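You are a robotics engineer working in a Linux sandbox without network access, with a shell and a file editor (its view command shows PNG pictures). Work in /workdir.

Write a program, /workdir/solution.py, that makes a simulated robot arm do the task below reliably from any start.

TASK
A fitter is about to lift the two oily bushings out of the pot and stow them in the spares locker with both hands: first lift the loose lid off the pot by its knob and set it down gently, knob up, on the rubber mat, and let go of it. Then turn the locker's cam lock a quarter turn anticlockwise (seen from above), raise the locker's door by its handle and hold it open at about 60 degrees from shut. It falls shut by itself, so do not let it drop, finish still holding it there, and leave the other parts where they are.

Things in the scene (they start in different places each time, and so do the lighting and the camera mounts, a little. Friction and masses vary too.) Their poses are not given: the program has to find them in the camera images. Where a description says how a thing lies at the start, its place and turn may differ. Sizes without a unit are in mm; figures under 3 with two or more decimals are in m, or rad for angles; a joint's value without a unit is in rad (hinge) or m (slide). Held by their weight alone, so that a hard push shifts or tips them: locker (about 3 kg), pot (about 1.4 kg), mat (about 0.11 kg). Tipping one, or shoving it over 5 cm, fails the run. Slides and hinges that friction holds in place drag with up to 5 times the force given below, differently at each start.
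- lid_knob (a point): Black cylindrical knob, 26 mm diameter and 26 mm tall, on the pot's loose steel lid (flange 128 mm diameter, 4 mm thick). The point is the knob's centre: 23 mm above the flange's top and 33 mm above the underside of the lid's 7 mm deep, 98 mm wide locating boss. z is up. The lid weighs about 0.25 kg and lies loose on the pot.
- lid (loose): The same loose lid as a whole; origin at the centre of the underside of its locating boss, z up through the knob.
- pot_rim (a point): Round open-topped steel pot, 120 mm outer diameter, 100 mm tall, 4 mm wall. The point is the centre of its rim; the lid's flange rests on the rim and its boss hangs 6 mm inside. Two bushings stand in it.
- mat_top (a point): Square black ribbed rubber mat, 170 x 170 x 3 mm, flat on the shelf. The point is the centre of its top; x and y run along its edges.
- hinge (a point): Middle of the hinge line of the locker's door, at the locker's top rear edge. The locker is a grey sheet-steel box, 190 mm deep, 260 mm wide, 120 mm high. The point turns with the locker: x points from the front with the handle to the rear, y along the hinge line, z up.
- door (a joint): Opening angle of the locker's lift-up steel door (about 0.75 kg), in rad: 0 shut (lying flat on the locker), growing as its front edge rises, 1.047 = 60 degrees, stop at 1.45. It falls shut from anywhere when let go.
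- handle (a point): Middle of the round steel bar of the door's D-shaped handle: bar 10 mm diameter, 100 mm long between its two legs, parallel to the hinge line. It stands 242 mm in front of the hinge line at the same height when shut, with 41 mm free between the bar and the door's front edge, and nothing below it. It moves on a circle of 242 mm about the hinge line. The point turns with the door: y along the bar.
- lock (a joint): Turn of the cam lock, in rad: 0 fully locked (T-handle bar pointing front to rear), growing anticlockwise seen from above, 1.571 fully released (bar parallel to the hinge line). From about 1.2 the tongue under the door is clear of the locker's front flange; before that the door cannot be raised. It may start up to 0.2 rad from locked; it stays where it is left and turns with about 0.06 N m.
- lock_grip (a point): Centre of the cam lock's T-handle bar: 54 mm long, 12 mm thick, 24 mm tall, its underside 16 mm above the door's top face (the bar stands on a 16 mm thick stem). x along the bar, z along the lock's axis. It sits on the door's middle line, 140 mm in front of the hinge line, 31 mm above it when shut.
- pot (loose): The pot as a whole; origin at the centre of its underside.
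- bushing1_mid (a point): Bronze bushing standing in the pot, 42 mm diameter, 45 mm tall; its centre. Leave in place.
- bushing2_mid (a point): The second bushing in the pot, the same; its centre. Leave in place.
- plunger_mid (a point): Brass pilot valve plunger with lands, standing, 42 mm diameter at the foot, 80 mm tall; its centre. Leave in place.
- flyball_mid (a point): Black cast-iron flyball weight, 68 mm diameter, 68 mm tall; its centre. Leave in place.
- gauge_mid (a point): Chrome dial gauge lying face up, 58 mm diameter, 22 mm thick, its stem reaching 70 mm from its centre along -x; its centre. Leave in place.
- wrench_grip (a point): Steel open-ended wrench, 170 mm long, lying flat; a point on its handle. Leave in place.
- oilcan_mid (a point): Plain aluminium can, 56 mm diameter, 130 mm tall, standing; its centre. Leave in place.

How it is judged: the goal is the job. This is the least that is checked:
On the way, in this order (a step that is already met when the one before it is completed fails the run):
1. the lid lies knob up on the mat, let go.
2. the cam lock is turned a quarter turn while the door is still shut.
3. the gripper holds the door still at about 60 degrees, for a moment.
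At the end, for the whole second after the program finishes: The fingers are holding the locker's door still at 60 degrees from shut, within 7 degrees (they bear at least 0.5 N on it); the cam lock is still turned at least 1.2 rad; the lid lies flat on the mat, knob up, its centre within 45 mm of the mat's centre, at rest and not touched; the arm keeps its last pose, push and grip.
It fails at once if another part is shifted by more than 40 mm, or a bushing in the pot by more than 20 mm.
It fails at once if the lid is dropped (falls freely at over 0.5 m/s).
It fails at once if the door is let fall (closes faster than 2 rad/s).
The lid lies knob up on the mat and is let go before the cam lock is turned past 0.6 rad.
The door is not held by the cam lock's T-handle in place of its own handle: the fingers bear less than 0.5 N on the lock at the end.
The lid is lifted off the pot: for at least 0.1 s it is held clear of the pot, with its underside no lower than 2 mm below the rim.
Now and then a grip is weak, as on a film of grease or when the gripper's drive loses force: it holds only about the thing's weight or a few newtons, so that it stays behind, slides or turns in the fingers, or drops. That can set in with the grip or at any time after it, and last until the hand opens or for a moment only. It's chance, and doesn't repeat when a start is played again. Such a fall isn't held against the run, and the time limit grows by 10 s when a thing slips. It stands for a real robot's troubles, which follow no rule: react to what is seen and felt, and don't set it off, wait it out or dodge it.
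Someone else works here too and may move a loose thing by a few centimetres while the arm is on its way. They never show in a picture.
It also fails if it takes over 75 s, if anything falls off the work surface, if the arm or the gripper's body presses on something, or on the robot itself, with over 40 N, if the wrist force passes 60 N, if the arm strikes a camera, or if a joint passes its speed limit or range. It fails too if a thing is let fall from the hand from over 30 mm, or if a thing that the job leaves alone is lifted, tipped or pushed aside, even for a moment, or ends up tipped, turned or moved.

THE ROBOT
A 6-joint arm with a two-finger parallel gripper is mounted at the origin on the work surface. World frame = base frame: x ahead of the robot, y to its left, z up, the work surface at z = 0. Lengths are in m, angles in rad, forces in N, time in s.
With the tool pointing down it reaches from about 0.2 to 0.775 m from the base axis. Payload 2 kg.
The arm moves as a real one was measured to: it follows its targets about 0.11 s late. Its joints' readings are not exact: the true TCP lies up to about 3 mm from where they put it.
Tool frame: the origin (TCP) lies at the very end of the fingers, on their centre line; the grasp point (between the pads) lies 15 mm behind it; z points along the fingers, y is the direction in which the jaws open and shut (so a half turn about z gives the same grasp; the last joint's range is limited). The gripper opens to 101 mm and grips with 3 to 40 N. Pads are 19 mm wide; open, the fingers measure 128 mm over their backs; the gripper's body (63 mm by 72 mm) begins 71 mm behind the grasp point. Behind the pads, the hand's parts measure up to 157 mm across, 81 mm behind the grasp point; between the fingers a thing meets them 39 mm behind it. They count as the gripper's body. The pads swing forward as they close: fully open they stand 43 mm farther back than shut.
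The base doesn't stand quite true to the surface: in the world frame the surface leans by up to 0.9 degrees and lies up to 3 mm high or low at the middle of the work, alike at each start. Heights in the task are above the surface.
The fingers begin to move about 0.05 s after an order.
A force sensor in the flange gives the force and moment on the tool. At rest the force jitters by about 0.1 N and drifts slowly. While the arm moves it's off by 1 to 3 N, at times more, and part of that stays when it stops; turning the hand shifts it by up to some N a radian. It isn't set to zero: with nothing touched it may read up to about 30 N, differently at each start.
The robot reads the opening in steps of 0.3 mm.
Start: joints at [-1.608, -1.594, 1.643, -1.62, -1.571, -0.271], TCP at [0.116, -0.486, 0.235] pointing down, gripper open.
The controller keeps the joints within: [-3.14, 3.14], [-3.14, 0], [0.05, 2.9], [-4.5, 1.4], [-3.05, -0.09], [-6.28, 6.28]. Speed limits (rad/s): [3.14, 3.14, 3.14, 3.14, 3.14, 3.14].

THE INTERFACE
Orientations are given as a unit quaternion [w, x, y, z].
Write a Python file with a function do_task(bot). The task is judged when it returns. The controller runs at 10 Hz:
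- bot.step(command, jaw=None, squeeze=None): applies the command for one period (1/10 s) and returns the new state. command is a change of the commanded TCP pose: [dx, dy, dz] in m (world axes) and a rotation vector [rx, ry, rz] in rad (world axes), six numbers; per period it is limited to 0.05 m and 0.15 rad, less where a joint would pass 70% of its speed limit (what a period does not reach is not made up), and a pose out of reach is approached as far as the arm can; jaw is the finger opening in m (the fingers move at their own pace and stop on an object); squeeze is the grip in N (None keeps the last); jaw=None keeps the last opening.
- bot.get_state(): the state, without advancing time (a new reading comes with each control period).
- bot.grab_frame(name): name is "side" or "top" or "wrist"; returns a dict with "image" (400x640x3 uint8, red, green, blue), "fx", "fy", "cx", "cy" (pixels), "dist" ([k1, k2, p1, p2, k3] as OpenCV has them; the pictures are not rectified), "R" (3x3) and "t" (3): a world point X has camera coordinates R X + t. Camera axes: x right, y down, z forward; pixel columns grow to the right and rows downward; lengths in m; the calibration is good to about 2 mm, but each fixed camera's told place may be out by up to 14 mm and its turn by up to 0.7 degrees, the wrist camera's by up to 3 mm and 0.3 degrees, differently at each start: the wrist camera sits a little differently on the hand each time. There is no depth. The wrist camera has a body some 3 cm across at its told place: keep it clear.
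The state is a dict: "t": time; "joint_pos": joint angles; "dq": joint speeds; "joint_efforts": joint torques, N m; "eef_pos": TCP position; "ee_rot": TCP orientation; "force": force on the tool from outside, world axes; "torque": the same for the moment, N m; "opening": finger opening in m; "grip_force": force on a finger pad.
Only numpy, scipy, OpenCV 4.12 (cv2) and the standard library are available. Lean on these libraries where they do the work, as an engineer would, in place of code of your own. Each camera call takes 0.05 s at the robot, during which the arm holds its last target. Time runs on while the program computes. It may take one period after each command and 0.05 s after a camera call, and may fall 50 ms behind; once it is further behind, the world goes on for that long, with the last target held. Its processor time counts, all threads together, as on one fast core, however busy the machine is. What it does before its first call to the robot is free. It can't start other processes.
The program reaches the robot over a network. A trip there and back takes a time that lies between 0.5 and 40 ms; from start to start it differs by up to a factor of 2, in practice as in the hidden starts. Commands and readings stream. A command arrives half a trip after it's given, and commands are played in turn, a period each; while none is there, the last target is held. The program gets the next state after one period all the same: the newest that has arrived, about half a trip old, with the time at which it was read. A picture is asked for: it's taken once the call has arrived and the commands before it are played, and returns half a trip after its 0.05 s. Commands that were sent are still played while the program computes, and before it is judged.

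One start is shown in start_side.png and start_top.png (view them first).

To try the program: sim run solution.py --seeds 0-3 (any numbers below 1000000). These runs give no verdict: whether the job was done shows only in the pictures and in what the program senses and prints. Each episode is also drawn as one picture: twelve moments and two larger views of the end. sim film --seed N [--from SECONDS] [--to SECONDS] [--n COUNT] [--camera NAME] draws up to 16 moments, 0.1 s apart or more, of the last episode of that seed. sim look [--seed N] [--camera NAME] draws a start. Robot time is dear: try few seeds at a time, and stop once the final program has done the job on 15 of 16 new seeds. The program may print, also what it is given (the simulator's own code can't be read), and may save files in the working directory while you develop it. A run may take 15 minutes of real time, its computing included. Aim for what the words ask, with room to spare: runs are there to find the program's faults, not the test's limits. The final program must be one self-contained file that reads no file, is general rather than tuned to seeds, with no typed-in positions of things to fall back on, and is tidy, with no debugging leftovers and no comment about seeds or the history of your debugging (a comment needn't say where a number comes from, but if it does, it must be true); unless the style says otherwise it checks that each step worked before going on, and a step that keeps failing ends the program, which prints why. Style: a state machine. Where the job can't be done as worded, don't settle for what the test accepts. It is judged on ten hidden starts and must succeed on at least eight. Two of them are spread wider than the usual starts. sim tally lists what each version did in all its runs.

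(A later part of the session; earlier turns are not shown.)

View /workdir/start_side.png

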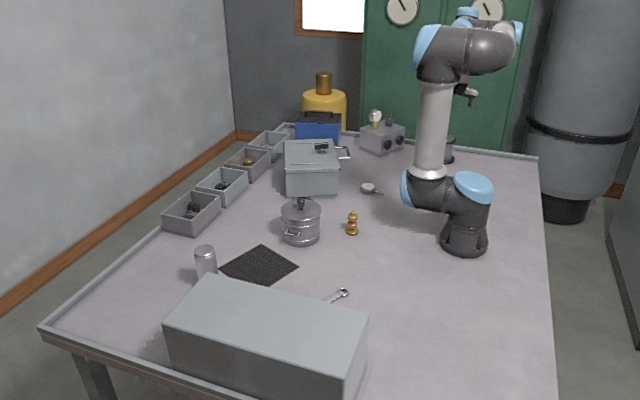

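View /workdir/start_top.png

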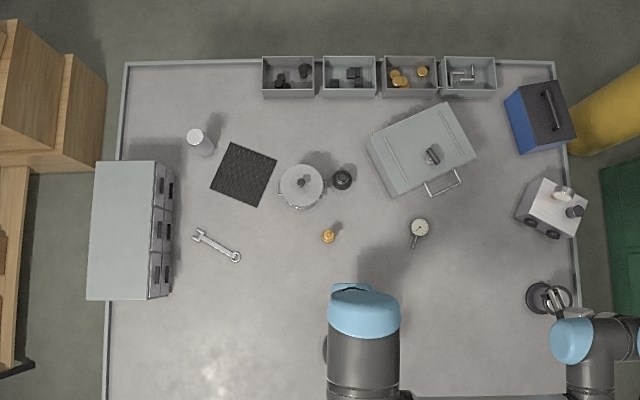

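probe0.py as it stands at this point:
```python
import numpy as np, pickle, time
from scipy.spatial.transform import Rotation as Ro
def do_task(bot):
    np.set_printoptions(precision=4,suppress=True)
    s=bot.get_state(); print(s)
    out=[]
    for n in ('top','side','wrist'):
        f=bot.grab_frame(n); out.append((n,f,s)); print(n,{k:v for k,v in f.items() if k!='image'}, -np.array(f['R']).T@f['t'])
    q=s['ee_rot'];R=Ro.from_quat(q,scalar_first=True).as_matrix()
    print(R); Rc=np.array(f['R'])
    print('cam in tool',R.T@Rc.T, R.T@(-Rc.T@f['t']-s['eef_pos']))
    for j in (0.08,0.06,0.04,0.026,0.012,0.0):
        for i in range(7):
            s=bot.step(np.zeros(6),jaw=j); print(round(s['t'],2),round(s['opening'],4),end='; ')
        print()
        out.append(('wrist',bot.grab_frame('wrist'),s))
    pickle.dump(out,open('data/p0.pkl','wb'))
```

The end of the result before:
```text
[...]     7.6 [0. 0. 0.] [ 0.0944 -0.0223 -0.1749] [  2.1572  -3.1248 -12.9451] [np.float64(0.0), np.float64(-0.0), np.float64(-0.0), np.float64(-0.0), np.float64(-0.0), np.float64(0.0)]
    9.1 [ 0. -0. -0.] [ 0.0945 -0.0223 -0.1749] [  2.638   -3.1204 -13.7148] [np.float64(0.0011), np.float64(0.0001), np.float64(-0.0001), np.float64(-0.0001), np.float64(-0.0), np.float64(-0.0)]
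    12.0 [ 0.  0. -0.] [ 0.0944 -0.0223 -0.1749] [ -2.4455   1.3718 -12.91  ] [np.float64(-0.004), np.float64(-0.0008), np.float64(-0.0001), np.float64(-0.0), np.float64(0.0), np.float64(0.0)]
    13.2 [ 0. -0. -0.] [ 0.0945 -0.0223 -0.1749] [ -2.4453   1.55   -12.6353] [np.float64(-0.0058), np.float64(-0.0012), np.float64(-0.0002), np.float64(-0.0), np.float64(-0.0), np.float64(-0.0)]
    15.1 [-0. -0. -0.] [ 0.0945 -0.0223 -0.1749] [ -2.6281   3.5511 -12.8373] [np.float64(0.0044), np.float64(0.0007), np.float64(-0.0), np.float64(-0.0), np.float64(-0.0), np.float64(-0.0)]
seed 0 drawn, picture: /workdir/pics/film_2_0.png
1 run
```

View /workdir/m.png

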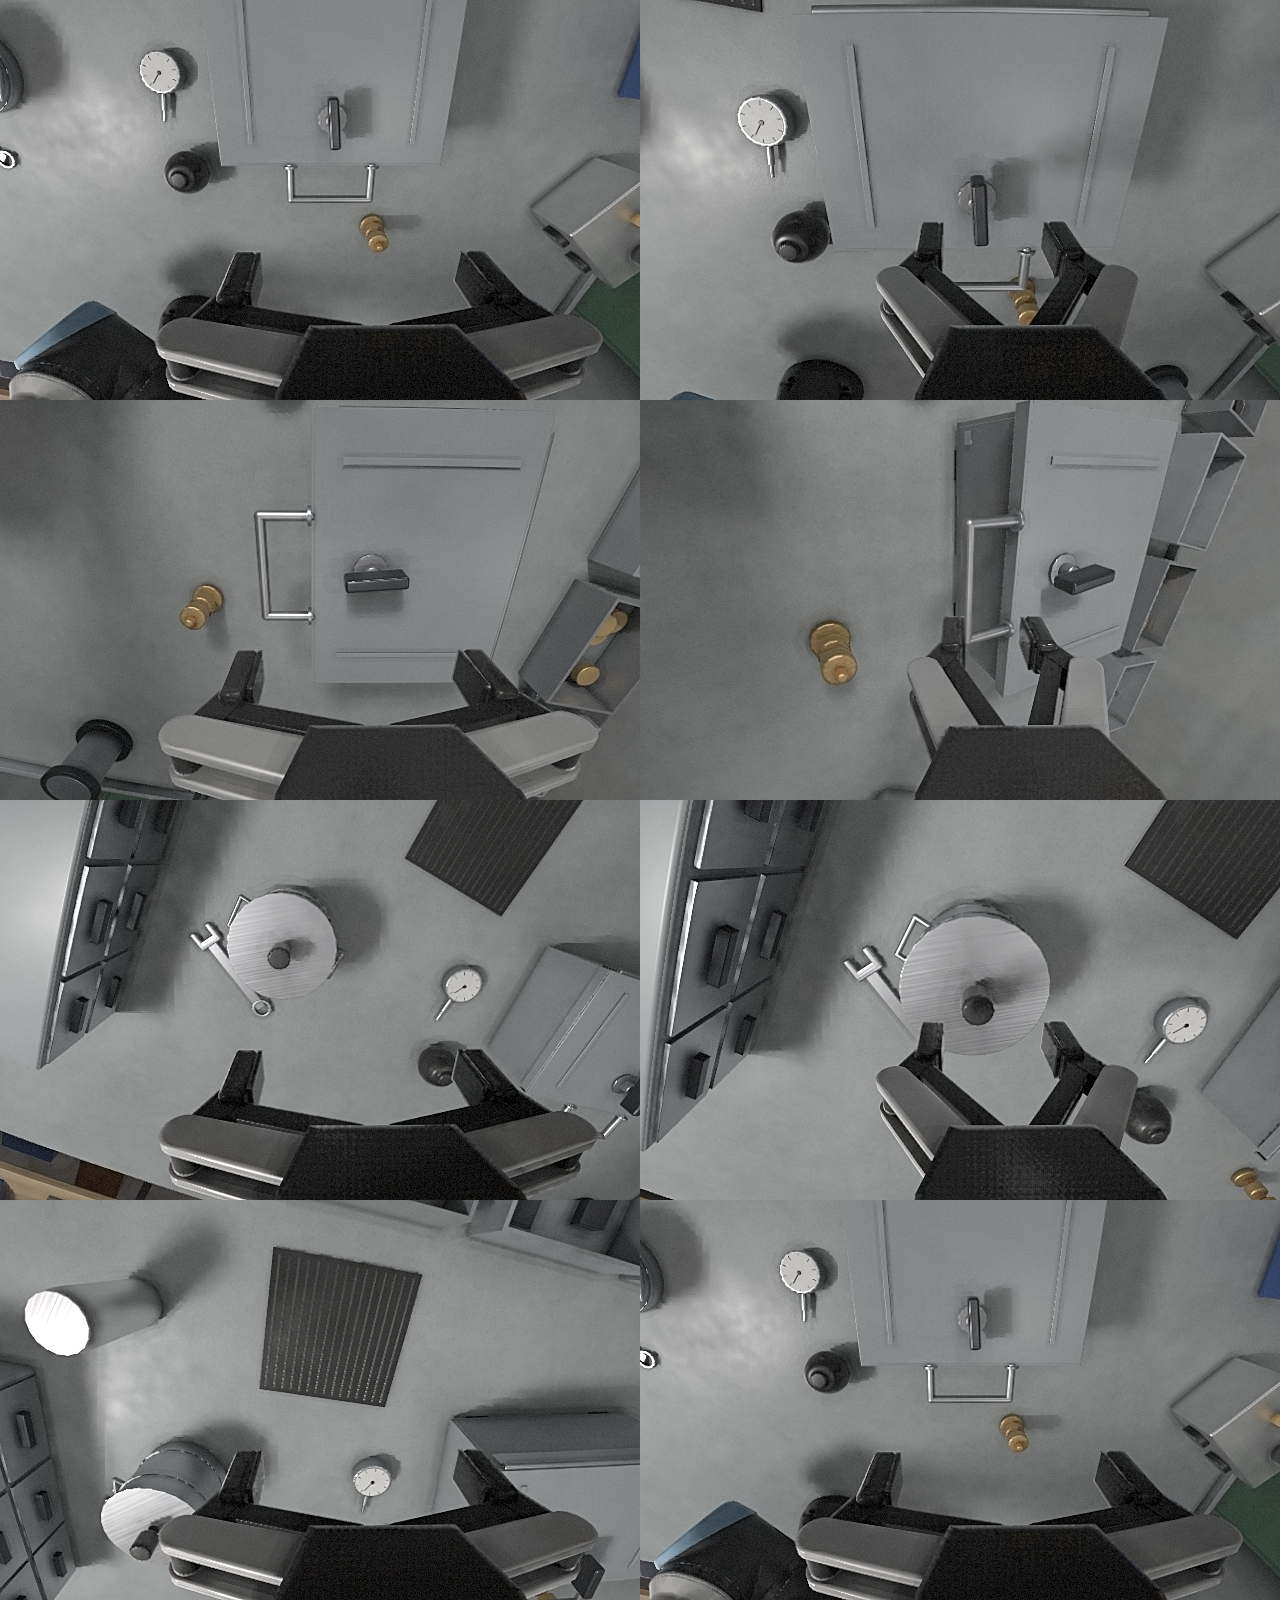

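```bash
cd /workdir; cat > t2.py <<'E'
import pickle,cv2,numpy as np
o,l=pickle.load(open('data/p1.pkl','rb'))
def ortho(f,c,a,z,h,res):
    xs=np.arange(h,-h,-res)
    Y,X=np.meshgrid(xs,xs);P=np.stack([c[0]+X*np.cos(a)-Y*np.sin(a),c[1]+X*np.sin(a)+Y*np.cos(a),0*X+z],-1)@f['R'].T+f['t']
    x=P[...,0]/P[...,2];y=P[...,1]/P[...,2];k=1+f['dist'][0]*(x*x+y*y)
    return cv2.remap(f['image'],(f['fx']*x*k+f['cx']).astype('f4'),(f['fy']*y*k+f['cy']).astype('f4'),cv2.INTER_CUBIC)[...,::-1]
ims=[ortho(o[i][1],(.52,-.157),.23,.123,.16,.0005) for i in range(4)]
cv2.imwrite('m.png',np.vstack([np.hstack(ims[:2]),np.hstack(ims[2:])]))
cr=[(1,340,205),(2,375,180),(3,440,175),(5,338,200),(4,280,150),(3,360,150)]
ims=[cv2.resize(o[i][1]['image'][y-50:y+50,x-50:x+50,::-1],None,fx=4.5,fy=4.5,interpolation=cv2.INTER_CUBIC) for i,x,y in cr]
cv2.imwrite('m2.png',np.vstack([np.hstack(ims[:3]),np.hstack(ims[3:])]))
E
python3 t2.py
```

View /workdir/m.png

View /workdir/m2.png

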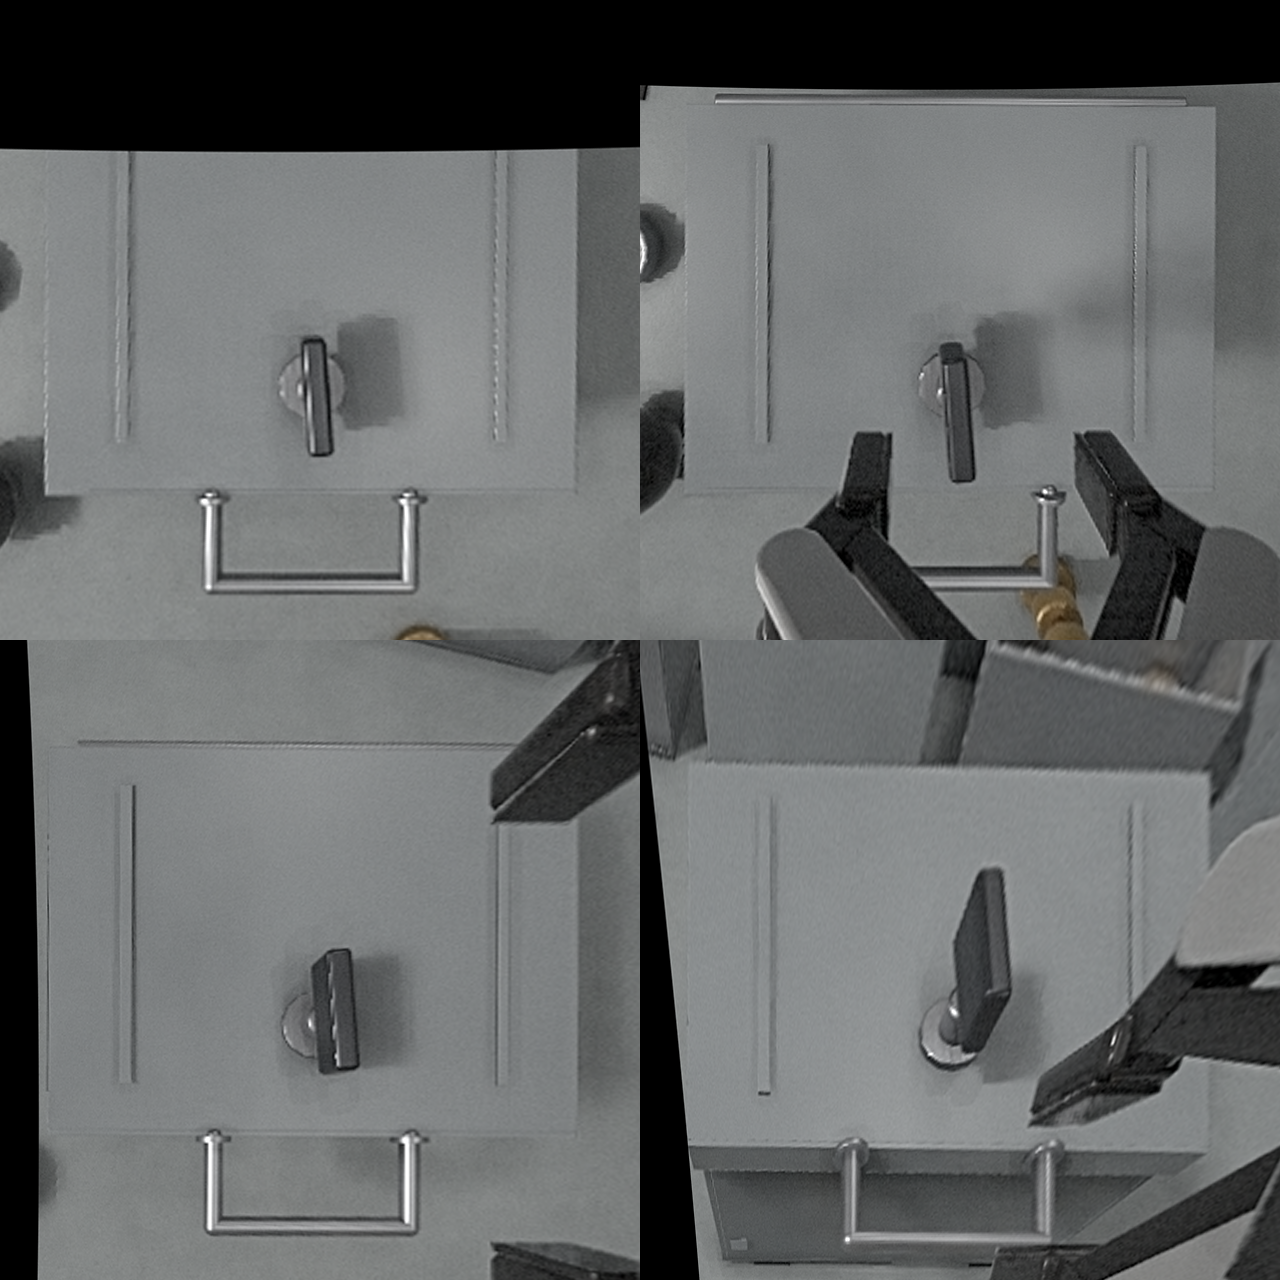

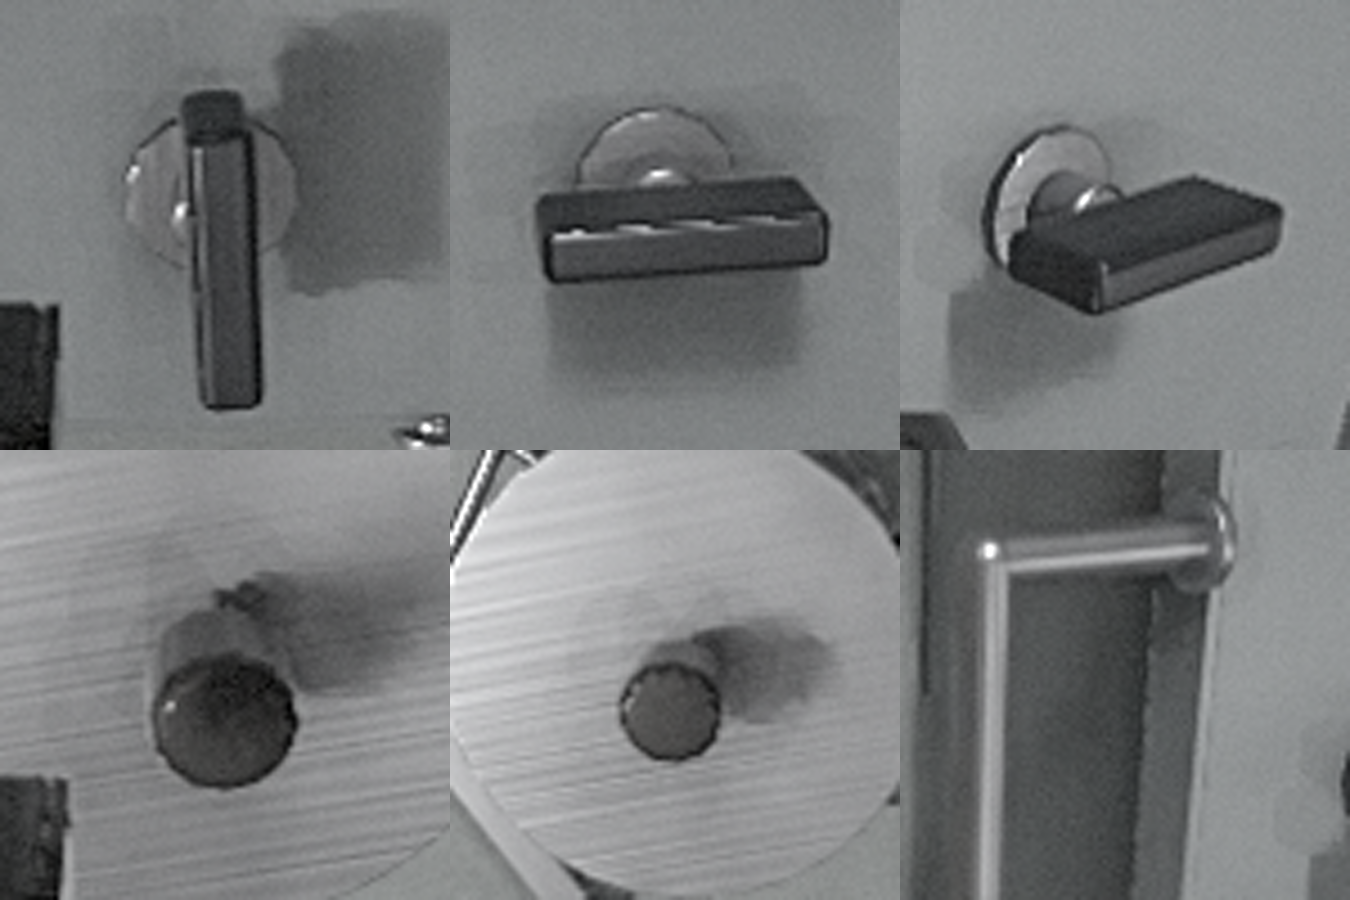

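```bash
cd /workdir; mkdir -p looks; for s in $(seq 100 147); do p=$(sim look --seed $s --camera top | sed 's/picture: //'); mv $p looks/$s.png; done; ls looks | wc -l
cat > vis.py <<'E'
"""Lid onto the mat, cam lock released, locker door held open at 60 degrees.

The top camera gives rough places, the wrist camera exact ones (edge models of the parts are
matched and then fitted to the pictures), and a state machine does and checks each step.
"""
from collections import Counter, namedtuple

import cv2
import numpy as np
from scipy.optimize import least_squares
from scipy.spatial.transform import Rotation

X, Y, Z = np.eye(3)

# Lid: heights over the underside of its boss.
LID_RADIUS, FLANGE_BOTTOM, FLANGE_TOP = 0.064, 0.006, 0.010
KNOB_RADIUS, KNOB_MID, KNOB_TOP = 0.013, 0.033, 0.046
LID_ON_POT = 0.094
MAT_HALF, MAT_TOP = 0.085, 0.003
# Locker: origin in the middle of the hinge line, x to the rear.
HINGE_HEIGHT = 0.120
DOOR_DEPTH, DOOR_HALF, DOOR_TOP = 0.196, 0.1325, 0.003
RIB_Y, RIB_FRONT, RIB_REAR = 0.0945, -0.173, -0.023
HANDLE_REACH, HANDLE_HALF, HANDLE_RADIUS = 0.242, 0.050, 0.005
LOCK_CENTRE = np.array([-0.140, 0.0, 0.031])
LOCK_HALF = np.array([0.027, 0.006, 0.012])
# Gripper.
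GRASP_DEPTH = 0.015
FINGER_LINK, FINGER_OFFSET = 0.055, 0.0032


def turn(axis, angle):
    return Rotation.from_rotvec(np.asarray(axis) * angle)


def unit(v):
    return v / (np.linalg.norm(v, axis=-1, keepdims=True) + 1e-12)


def pad_setback(opening):
    """How far the finger tips stand behind the TCP at this opening."""
    reach = min(opening / 2 + FINGER_OFFSET, FINGER_LINK)
    return FINGER_LINK - np.sqrt(FINGER_LINK ** 2 - reach ** 2)


# ---------------------------------------------------------------- shapes

# Points on edges, with the edge's direction and the direction out of the part.
# `dark` says that the part is darker than what lies around it.
Edges = namedtuple("Edges", "points along outward dark")


def ring(radius, z, count=48):
    a = np.linspace(0, 2 * np.pi, count, endpoint=False)
    return np.c_[radius * np.cos(a), radius * np.sin(a), np.full(count, z)]


def box(low, high):
    return np.array([[x, y, z] for x in (low[0], high[0]) for y in (low[1], high[1])
                     for z in (low[2], high[2])])


def segments(pairs, centre, spacing, dark=False):
    points, along = [], []
    for a, b in np.asarray(pairs, float):
        count = max(1, int(round(np.linalg.norm(b - a) / spacing)))
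        points.append(a + np.outer((np.arange(count) + 0.5) / count, b - a))
        along.append(np.tile(unit(b - a), (count, 1)))
    points, along = np.vstack(points), np.vstack(along)
    out = points - centre
    out -= along * np.sum(out * along, axis=1, keepdims=True)
    return Edges(points, along, unit(out), dark)


def polygon(corners, spacing, dark=False):
    corners = np.asarray(corners, float)
    return segments(np.stack([corners, np.roll(corners, -1, 0)], 1), corners.mean(0), spacing, dark)


def rectangle(x0, x1, half, z):
    return [[x0, -half, z], [x1, -half, z], [x1, half, z], [x0, half, z]]


def silhouette(vertices, eye, spacing, dark=False):
    """The outline of a convex body as seen from `eye`."""
    facing, _ = Rotation.align_vectors([Z], [unit(vertices.mean(0) - eye)])
    rays = facing.apply(vertices - eye)
    hull = cv2.convexHull(np.float32(1000 * rays[:, :2] / rays[:, 2:]), returnPoints=False)
    return polygon(vertices[hull.ravel()], spacing, dark)


def rod(a, b, radius, eye, spacing):
    """The two long sides of a round bar as seen from `eye`."""
    a, b = np.array(a), np.array(b)
    side = radius * unit(np.cross(b - a, (a + b) / 2 - eye))
    return segments([(a + side, b + side), (a - side, b - side)], (a + b) / 2, spacing)


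def joined(*edges):
    return Edges(*(np.vstack([e[i] for e in edges]) for i in range(3)), edges[0].dark)


def placed(edges, rotation, position):
    return Edges(rotation.apply(edges.points) + position, rotation.apply(edges.along),
                 rotation.apply(edges.outward), edges.dark)


# A thing's pose is an array: place (3), tilt about x and y, yaw, and the locker's two joints.
PLACE, TILT, YAW, LOCK, DOOR = slice(0, 3), slice(3, 5), 5, 6, 7
OVERHEAD = 100.0 * Z


def make_pose(place, yaw=0.0, lock=0.0):
    return np.r_[place, 0.0, 0.0, yaw, lock, 0.0]


def body_frame(pose):
    return Rotation.from_rotvec([*pose[TILT], 0.0]) * turn(Z, pose[YAW]), pose[PLACE]


def door_frame(pose):
    rotation, place = body_frame(pose)
    return rotation * turn(Y, pose[DOOR]), place


def lock_frame(pose):
    rotation, place = door_frame(pose)
    return rotation * turn(Z, pose[LOCK]), place + rotation.apply(LOCK_CENTRE)


def flange_edges(eye):
    rims = np.vstack([ring(LID_RADIUS, FLANGE_TOP, 72), ring(LID_RADIUS, FLANGE_BOTTOM, 72)])
    return silhouette(rims, eye, 0.006)


def knob_edges(eye):
    return polygon(ring(KNOB_RADIUS, KNOB_TOP - 0.001, 32), 0.003, dark=True)


def mat_edges(eye):
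    return polygon(rectangle(-MAT_HALF, MAT_HALF, MAT_HALF, MAT_TOP), 0.005, dark=True)


def door_edges(eye):
    return polygon(rectangle(-DOOR_DEPTH, -0.003, DOOR_HALF, DOOR_TOP), 0.006)


def rib_edges(eye):
    top = DOOR_TOP + 0.001
    return joined(*(rod([RIB_FRONT, y, top], [RIB_REAR, y, top], 0.004, OVERHEAD, 0.008)
                    for y in (-RIB_Y, RIB_Y)))


def handle_edges(eye):
    bar = rod([-HANDLE_REACH, 0.005 - HANDLE_HALF, 0], [-HANDLE_REACH, HANDLE_HALF - 0.005, 0],
              HANDLE_RADIUS, eye, 0.004)
    legs = (rod([0.005 - HANDLE_REACH, y, 0], [-DOOR_DEPTH - 0.006, y, 0], HANDLE_RADIUS, eye, 0.004)
            for y in (-HANDLE_HALF, HANDLE_HALF))
    return joined(bar, *legs)


def lock_edges(eye):
    half = LOCK_HALF - 0.0003
    return silhouette(box(-half, half), eye, 0.002, dark=True)


# A model is a list of parts: the frame a part sits in, its edges, and its share in a match.
Part = namedtuple("Part", "frame edges share")
LID = [Part(body_frame, flange_edges, 0.6), Part(body_frame, knob_edges, 0.4)]
MAT = [Part(body_frame, mat_edges, 1.0)]
LOCK_BAR = [Part(lock_frame, lock_edges, 0.2)]
LOCKER_DOOR = [Part(door_frame, door_edges, 0.35), Part(door_frame, rib_edges, 0.15),
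               Part(door_frame, handle_edges, 0.3)]
LOCKER = LOCKER_DOOR + LOCK_BAR


# ---------------------------------------------------------------- vision

class View:
    """One calibrated picture, with a mask of the pixels that show the scene."""

    def __init__(self, frame):
        self.K = np.array([[frame["fx"], 0, frame["cx"]], [0, frame["fy"], frame["cy"]], [0, 0, 1]])
        self.dist = np.asarray(frame["dist"], float)
        self.R, self.t = np.asarray(frame["R"], float), np.asarray(frame["t"], float)
        self.eye = -self.R.T @ self.t
        self.image = np.log(frame["image"].astype(np.float32) + 20)
        self.grey = cv2.GaussianBlur(self.image.mean(2), (0, 0), 0.7)
        self.clear = np.zeros(self.grey.shape, np.uint8)
        self.clear[3:-3, 3:-3] = 1

    def project(self, points):
        local = points @ self.R.T + self.t
        local[:, 2] = np.maximum(local[:, 2], 0.01)
        local[:, :2] = np.clip(local[:, :2], -1.6 * local[:, 2:], 1.6 * local[:, 2:])
        return cv2.projectPoints(local, np.zeros(3), np.zeros(3), self.K, self.dist)[0][:, 0]

    def hide(self, vertices):
        """Masks out a convex body."""
        hull = cv2.convexHull(np.int32(np.round(self.project(vertices))))
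        cv2.fillConvexPoly(self.clear, hull, 0)
        cv2.polylines(self.clear, [hull], True, 0, 9)

    def hide_hand(self, rotation, tcp, opening):
        half, tip = opening / 2, -pad_setback(opening)
        bodies = [box([-0.03, -0.036, -0.13], [0.03, 0.036, -0.086])]
        for side in (np.array([1, 1, 1]), np.array([1, -1, 1])):
            pad = box([-0.010, half, tip - 0.032], [0.010, half + 0.014, tip])
            knuckle = box([-0.012, half + 0.004, tip - 0.045], [0.012, half + 0.016, tip - 0.028])
            elbow = box([-0.017, half + 0.010, tip - 0.062], [0.017, half + 0.029, tip - 0.045])
            root = box([-0.017, 0.002, -0.115], [0.017, 0.028, -0.088])
            bodies += [pad * side, np.vstack([knuckle, elbow, root]) * side]
        for body in bodies:
            self.hide(rotation.apply(body) + tcp)

    def sample(self, image, pixels):
        pixels = np.float32(pixels)
        return cv2.remap(image, pixels[..., 0], pixels[..., 1], cv2.INTER_LINEAR)

    def edge_field(self, corner, size, cell, dark):
        """Edge directions on a level grid; `corner` is its first cell, columns run along x."""
        to_camera = np.c_[self.R[:, :2] * cell, self.R @ corner + self.t]
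        grid = np.dstack(cv2.initUndistortRectifyMap(
            self.K, self.dist, None, np.linalg.inv(to_camera), size, cv2.CV_32FC1))
        plane = cv2.GaussianBlur(self.sample(self.image, grid), (0, 0), 0.8)
        clear = cv2.erode(self.sample(self.clear, grid), np.ones((5, 5), np.uint8))
        gx, gy = (cv2.Sobel(plane, cv2.CV_32F, *d, scale=1 / 8) for d in ((1, 0), (0, 1)))
        if dark:
            field = np.dstack([gx.mean(2), gy.mean(2)])
            norm = np.sqrt((field ** 2).sum(2) + 0.06 ** 2)
        else:
            # Doubled angles, so that an edge counts whichever side is brighter.
            field = np.dstack([(gx * gx - gy * gy).mean(2), (2 * gx * gy).mean(2)])
            norm = (gx * gx + gy * gy).mean(2) + 0.012 ** 2
        return cv2.GaussianBlur(field * (clear / norm)[..., None], (0, 0), 0.7)


def part_edges(part, pose, eye):
    """A part's edges in its own frame, as seen from the world point `eye`."""
    rotation, place = part.frame(pose)
    return part.edges(rotation.inv().apply(eye - place))


def match(view, model, guesses, span, cell):
    """Slides each guessed pose by up to `span` in x and y; returns the best pose and its score.

    The guesses share one place and differ in their angles.
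    """
    centre = guesses[0][PLACE]
    slide = np.int32(np.ceil(np.broadcast_to(span, 2) / cell))
    outlines = [[placed(part_edges(part, pose, view.eye), *part.frame(pose)) for pose in guesses]
                for part in model]
    scores = np.zeros((len(guesses), 2 * slide[1] + 1, 2 * slide[0] + 1), np.float32)
    for part, turned in zip(model, outlines):
        level = turned[0].points[:, 2].mean()
        cast = [view.eye + (e.points - view.eye) * (level - view.eye[2]) / (e.points[:, 2:] - view.eye[2])
                for e in turned]
        cells = [np.int32(np.round((c - centre)[:, :2] / cell)) for c in cast]
        low, high = np.vstack(cells).min(0), np.vstack(cells).max(0)
        corner = np.r_[centre[:2] + (low - slide) * cell, level]
        size = high - low + 2 * slide + 1
        field = view.edge_field(corner, (int(size[0]), int(size[1])), cell, turned[0].dark)
        for score, edges, at in zip(scores, turned, cells):
            normal = np.cross(edges.along, Z)
            normal *= np.sign(np.sum(normal * edges.outward, axis=1, keepdims=True))
            angle = np.arctan2(normal[:, 1], normal[:, 0]) * (1 if edges.dark else 2)
            template = np.zeros((*(high - low + 1)[::-1], 2), np.float32)
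            np.add.at(template, tuple((at - low).T[::-1]), np.c_[np.cos(angle), np.sin(angle)])
            score += cv2.matchTemplate(field, template, cv2.TM_CCORR) * (part.share / len(at))
    best, row, column = np.unravel_index(scores.argmax(), scores.shape)
    pose = guesses[best].copy()
    pose[:2] += (np.array([column, row]) - slide) * cell
    return pose, float(scores.max() / sum(part.share for part in model))


def varied(pose, index, values):
    poses = np.tile(pose, (len(values), 1))
    poses[:, index] = values
    return poses


Trace = namedtuple("Trace", "view part points normals pixels weights visible")


def trace(view, part, pose, reach):
    """Looks for the picture's edge up to `reach` pixels to each side of the part's outline."""
    local = part_edges(part, pose, view.eye)
    edges = placed(local, *part.frame(pose))
    pixels = view.project(edges.points)
    normals = unit(view.project(edges.points + 1e-3 * edges.along) - pixels) @ [[0, 1], [-1, 0]]
    outward = view.project(edges.points + 1e-3 * edges.outward) - pixels
    normals *= np.where(np.sum(normals * outward, axis=1, keepdims=True) < 0, -1, 1)
    offsets = np.arange(-reach - 1, reach + 1.01, 0.5)
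    lines = pixels[:, None] + offsets[None, :, None] * normals[:, None]
    sideways = (normals @ [[0, 1], [-1, 0]])[:, None]
    profile = np.mean([view.sample(view.grey, lines + k * sideways) for k in (-1.5, 0, 1.5)], axis=0)
    slope = profile[:, 2:] - profile[:, :-2]
    slope, offsets = (slope if edges.dark else np.abs(slope)), offsets[1:-1]
    inner = slope[:, 1:-1]
    peaks = inner * ((inner >= slope[:, :-2]) & (inner > slope[:, 2:]))
    best = 1 + np.argmax(peaks * np.exp(-0.5 * (offsets[1:-1] / reach) ** 2), axis=1)
    rows = np.arange(len(best))
    before, strength, after = (slope[rows, best + k] for k in (-1, 0, 1))
    shift = offsets[best] + 0.25 * (before - after) / np.minimum(before - 2 * strength + after, -1e-6)
    visible = view.sample(view.clear, lines).min(1) > 0
    found = visible & (peaks[rows, best - 1] > (0.03 if edges.dark else 0.01))
    weights = np.sqrt(np.minimum(strength[found] / (0.10 if edges.dark else 0.05), 1))
    return Trace(view, part, local.points[found], normals[found],
                 (pixels + shift[:, None] * normals)[found], weights, visible)


def misses(traced, pose):
    """Distances in pixels between the traced edges and the model's."""
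    if not len(traced.points):
        return np.zeros(0)
    rotation, place = traced.part.frame(pose)
    pixels = traced.view.project(rotation.apply(traced.points) + place)
    return np.sum((pixels - traced.pixels) * traced.normals, axis=1)


def fit(views, model, guess, slack):
    """Fits a model to the pictures' edges; `slack` is how far each pose entry may be out.

    Returns the pose and, for each part, the share of its visible outline that was found.
    """
    slack = np.asarray(slack)
    free = np.flatnonzero(slack)

    def posed(change):
        pose = guess.copy()
        pose[free] += change * slack[free]
        return pose

    def residuals(change):
        pose = posed(change)
        miss = np.concatenate([misses(t, pose) for t in traces])
        return np.r_[weights * np.sign(miss) * scale * np.sqrt(np.log1p((miss / scale) ** 2)), change]

    change = np.zeros(len(free))
    for reach in (6, 3, 2):
        traces = [trace(view, part, posed(change), reach) for view in views for part in model]
        weights, scale = np.concatenate([t.weights for t in traces]), reach / 3
        change = least_squares(residuals, change, method="lm", diff_step=1e-4, ftol=1e-3, max_nfev=60).x
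    pose = posed(change)
    support = []
    for part in model:
        own = [t for t in traces if t.part is part]
        found = sum(np.sum(np.abs(misses(t, pose)) < 1.2) for t in own)
        support.append(found / max(sum(t.visible.sum() for t in own), 0.25 * len(own[0].visible)))
    return pose, np.array(support)


def survey(view):
    """Rough poses of the lid, the mat and the locker anywhere on the bench ahead of the arm."""
    ahead, span = np.array([0.5, 0.0, 0.0]), (0.3, 0.55)
    lid = match(view, LID, [make_pose(ahead + LID_ON_POT * Z)], span, 0.0025)
    mat = match(view, MAT, varied(make_pose(ahead), YAW, np.radians(range(0, 90, 5))), span, 0.004)
    locker = make_pose(ahead + 0.1 * X + HINGE_HEIGHT * Z, lock=0.1)
    locker = match(view, LOCKER, varied(locker, YAW, np.radians(range(-88, 89, 4))), span, 0.004)
    return lid, mat, locker
E
cat > dbg.py <<'E'
import cv2,numpy as np
def draw(V,view,items,img=None,k=1):
    im=np.clip(np.exp(view.image)-20,0,255).astype('u1')[...,::-1].copy()
    im[view.clear==0]//=np.array([1,2,2],'u1')
    im=cv2.resize(im,None,fx=k,fy=k,interpolation=cv2.INTER_CUBIC)
    for model,pose in items:
        for part in model:
            e=V.placed(V.part_edges(part,pose,view.eye),*part.frame(pose))
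            for p in (view.project(e.points)+.5)*k-.5:
                u,v=np.int32(np.round(p))
                if 0<=u<im.shape[1] and 0<=v<im.shape[0]: im[v:v+1+(k>1),u:u+1+(k>1)]=(0,0,255)
    return im
def sheet(ims,n,name='m.png'):
    ims=list(ims)
    while len(ims)%n: ims.append(ims[0]*0)
    cv2.imwrite(name,np.vstack([np.hstack(ims[i:i+n]) for i in range(0,len(ims),n)]))
E
cat > t3.py <<'E'
import pickle,cv2,numpy as np,time,vis as V,dbg
cv2.setNumThreads(1)
np.set_printoptions(precision=3,suppress=True,linewidth=200)
f=pickle.load(open('data/p0.pkl','rb'))[0][1]
ims=[]
for s in range(100,148):
    f['image']=cv2.imread(f'looks/{s}.png')[...,::-1]
    t=time.time();v=V.View(f);r=V.survey(v)
    print(s,round(time.time()-t,2),*[(p[[0,1,5]],round(sc,2)) for p,sc in r])
    ims.append(dbg.draw(V,v,zip((V.LID,V.MAT,V.LOCKER),[p for p,_ in r]))[70:300,140:530])
dbg.sheet(ims[:24],4);dbg.sheet(ims[24:],4,'m2.png')
E
python3 t3.py
```

View /workdir/m.png

View /workdir/m2.png

```text
48
100 0.99 (array([0.66 , 0.255, 0.   ]), 0.71) (array([0.452, 0.228, 1.134]), 0.9) (array([ 0.672, -0.284, -0.14 ]), 0.57)
101 0.98 (array([0.415, 0.158, 0.   ]), 0.76) (array([0.608, 0.112, 1.396]), 0.91) (array([ 0.648, -0.176,  0.14 ]), 0.59)
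102 1.06 (array([0.402, 0.25 , 0.   ]), 0.81) (array([0.588, 0.3  , 0.   ]), 0.9) (array([ 0.704, -0.064,  0.14 ]), 0.58)
103 1.03 (array([0.552, 0.288, 0.   ]), 0.78) (array([0.364, 0.312, 0.698]), 0.9) (array([ 0.7  , -0.248, -0.14 ]), 0.5)
104 0.98 (array([0.61, 0.19, 0.  ]), 0.81) (array([0.58 , 0.376, 0.   ]), 0.9) (array([ 0.656, -0.212, -0.07 ]), 0.57)
105 0.99 (array([0.522, 0.1  , 0.   ]), 0.87) (array([0.58 , 0.304, 0.175]), 0.89) (array([ 0.656, -0.208, -0.419]), 0.61)
106 0.99 (array([0.578, 0.275, 0.   ]), 0.67) (array([0.348, 0.308, 0.   ]), 0.88) (array([ 0.656, -0.208, -0.07 ]), 0.55)
107 1.01 (array([0.385, 0.37 , 0.   ]), 0.8) (array([0.568, 0.184, 1.396]), 0.91) (array([ 0.624, -0.232,  0.279]), 0.58)
108 1.01 (array([0.335, 0.328, 0.   ]), 0.88) (array([0.62 , 0.132, 1.309]), 0.91) (array([ 0.62 , -0.356, -0.419]), 0.65)
109 1.0 (array([0.53, 0.22, 0.  ]), 0.82) (array([0.408, 0.392, 0.349]), 0.93) (array([ 0.684, -0.08 , -0.279]), 0.56)
110 1.04 (array([0.662, 0.135, 0.   ]), 0.8) (array([0.432, 0.236, 1.396]), 0.91) (array([ 0.728, -0.1  ,  0.14 ]), 0.63)
111 1.09 (array([0.568, 0.242, 0.   ]), 0.68) (array([0.352, 0.288, 0.349]), 0.93) (array([ 0.632, -0.152,  0.279]), 0.54)
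112 1.04 (array([0.605, 0.195, 0.   ]), 0.79) (array([0.42 , 0.26 , 0.175]), 0.92) (array([ 0.696, -0.192, -0.279]), 0.62)
113 0.98 (array([0.512, 0.14 , 0.   ]), 0.67) (array([0.524, 0.34 , 0.262]), 0.88) (array([ 0.64 , -0.128,  0.279]), 0.55)
114 0.99 (array([0.603, 0.15 , 0.   ]), 0.83) (array([0.392, 0.212, 0.087]), 0.89) (array([ 0.704, -0.112,  0.419]), 0.65)
115 0.97 (array([0.54 , 0.352, 0.   ]), 0.81) (array([0.56 , 0.172, 1.396]), 0.91) (array([ 0.62 , -0.168,  0.419]), 0.63)
116 1.01 (array([0.48 , 0.182, 0.   ]), 0.77) (array([0.644, 0.136, 1.047]), 0.89) (array([ 0.72 , -0.204,  0.279]), 0.38)
117 1.0 (array([0.338, 0.348, 0.   ]), 0.85) (array([0.656, 0.104, 1.396]), 0.9) (array([ 0.628, -0.34 ,  0.07 ]), 0.64)
118 1.02 (array([0.353, 0.362, 0.   ]), 0.75) (array([0.568, 0.148, 0.   ]), 0.94) (array([ 0.68 , -0.168, -0.279]), 0.49)
119 1.06 (array([0.565, 0.265, 0.   ]), 0.83) (array([0.368, 0.344, 0.698]), 0.89) (array([ 0.7  , -0.216,  0.14 ]), 0.63)
120 1.06 (array([0.565, 0.145, 0.   ]), 0.77) (array([0.4  , 0.176, 0.   ]), 0.94) (array([ 0.648, -0.348, -0.279]), 0.59)
121 1.01 (array([0.37, 0.28, 0.  ]), 0.73) (array([0.68, 0.18, 0.  ]), 0.91) (array([ 0.576, -0.264,  0.   ]), 0.58)
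122 1.03 (array([0.573, 0.233, 0.   ]), 0.81) (array([0.416, 0.168, 0.087]), 0.87) (array([ 0.728, -0.216,  0.   ]), 0.61)
123 1.0 (array([0.43 , 0.292, 0.   ]), 0.75) (array([0.636, 0.224, 1.309]), 0.89) (array([ 0.6  , -0.264, -0.14 ]), 0.57)
124 0.99 (array([0.613, 0.128, 0.   ]), 0.87) (array([0.44 , 0.328, 0.262]), 0.92) (array([ 0.692, -0.084,  0.349]), 0.61)
125 1.06 (array([0.568, 0.318, 0.   ]), 0.81) (array([0.552, 0.12 , 1.309]), 0.91) (array([ 0.616, -0.288,  0.07 ]), 0.44)
126 1.1 (array([0.685, 0.17 , 0.   ]), 0.81) (array([0.436, 0.152, 0.087]), 0.9) (array([ 0.692, -0.188, -0.07 ]), 0.64)
127 1.03 (array([0.502, 0.208, 0.   ]), 0.85) (array([0.32 , 0.284, 1.396]), 0.92) (array([ 0.628, -0.204,  0.07 ]), 0.63)
128 0.99 (array([0.588, 0.273, 0.   ]), 0.78) (array([0.464, 0.128, 0.96 ]), 0.92) (array([ 0.64 , -0.316, -0.489]), 0.61)
129 1.0 (array([0.402, 0.128, 0.   ]), 0.63) (array([0.648, 0.144, 1.484]), 0.92) (array([ 0.6  , -0.328,  0.279]), 0.51)
130 1.01 (array([0.547, 0.128, 0.   ]), 0.7) (array([0.332, 0.28 , 0.262]), 0.89) (array([ 0.596, -0.232,  0.14 ]), 0.47)
131 1.0 (array([0.615, 0.25 , 0.   ]), 0.55) (array([0.436, 0.316, 0.   ]), 0.94) (array([ 0.672, -0.24 ,  0.   ]), 0.53)
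132 0.97 (array([0.537, 0.265, 0.   ]), 0.82) (array([0.36 , 0.244, 0.087]), 0.92) (array([ 0.676, -0.196, -0.07 ]), 0.59)
133 1.01 (array([0.56, 0.29, 0.  ]), 0.7) (array([0.568, 0.124, 0.   ]), 0.9) (array([ 0.596, -0.108,  0.279]), 0.54)
134 1.03 (array([0.557, 0.362, 0.   ]), 0.76) (array([0.352, 0.344, 0.087]), 0.91) (array([ 0.676, -0.2  ,  0.   ]), 0.59)
135 0.98 (array([0.545, 0.268, 0.   ]), 0.51) (array([0.376, 0.296, 1.484]), 0.91) (array([ 0.672, -0.22 ,  0.209]), 0.49)
136 0.95 (array([0.47 , 0.278, 0.   ]), 0.82) (array([0.656, 0.32 , 0.349]), 0.89) (array([ 0.608, -0.396, -0.279]), 0.58)
137 0.93 (array([0.608, 0.22 , 0.   ]), 0.83) (array([0.424, 0.304, 0.611]), 0.89) (array([ 0.732, -0.172,  0.14 ]), 0.62)
138 0.97 (array([0.333, 0.32 , 0.   ]), 0.68) (array([0.628, 0.216, 1.047]), 0.88) (array([ 0.716, -0.112,  0.419]), 0.59)
139 1.02 (array([0.412, 0.35 , 0.   ]), 0.53) (array([0.576, 0.26 , 1.484]), 0.91) (array([ 0.692, -0.196, -0.14 ]), 0.58)
140 1.04 (array([0.53 , 0.242, 0.   ]), 0.83) (array([0.376, 0.42 , 0.524]), 0.86) (array([ 0.668, -0.14 ,  0.   ]), 0.65)
141 1.01 (array([0.477, 0.253, 0.   ]), 0.76) (array([0.632, 0.084, 0.   ]), 0.92) (array([ 0.66 , -0.212, -0.14 ]), 0.54)
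142 1.02 (array([0.682, 0.268, 0.   ]), 0.66) (array([0.476, 0.248, 0.349]), 0.87) (array([ 0.588, -0.328,  0.279]), 0.52)
143 1.01 (array([0.4  , 0.168, 0.   ]), 0.87) (array([0.648, 0.224, 1.396]), 0.86) (array([ 0.708, -0.212, -0.209]), 0.6)
144 0.99 (array([0.468, 0.208, 0.   ]), 0.74) (array([0.664, 0.224, 1.484]), 0.92) (array([ 0.696, -0.24 , -0.07 ]), 0.5)
145 0.97 (array([0.372, 0.223, 0.   ]), 0.81) (array([0.564, 0.112, 1.047]), 0.92) (array([ 0.644, -0.18 ,  0.07 ]), 0.63)
146 0.97 (array([0.417, 0.185, 0.   ]), 0.82) (array([0.604, 0.116, 1.309]), 0.91) (array([ 0.74 , -0.124,  0.07 ]), 0.63)
147 1.0 (array([0.647, 0.258, 0.   ]), 0.76) (array([0.428, 0.232, 1.222]), 0.89) (array([ 0.676, -0.248, -0.279]), 0.67)
```

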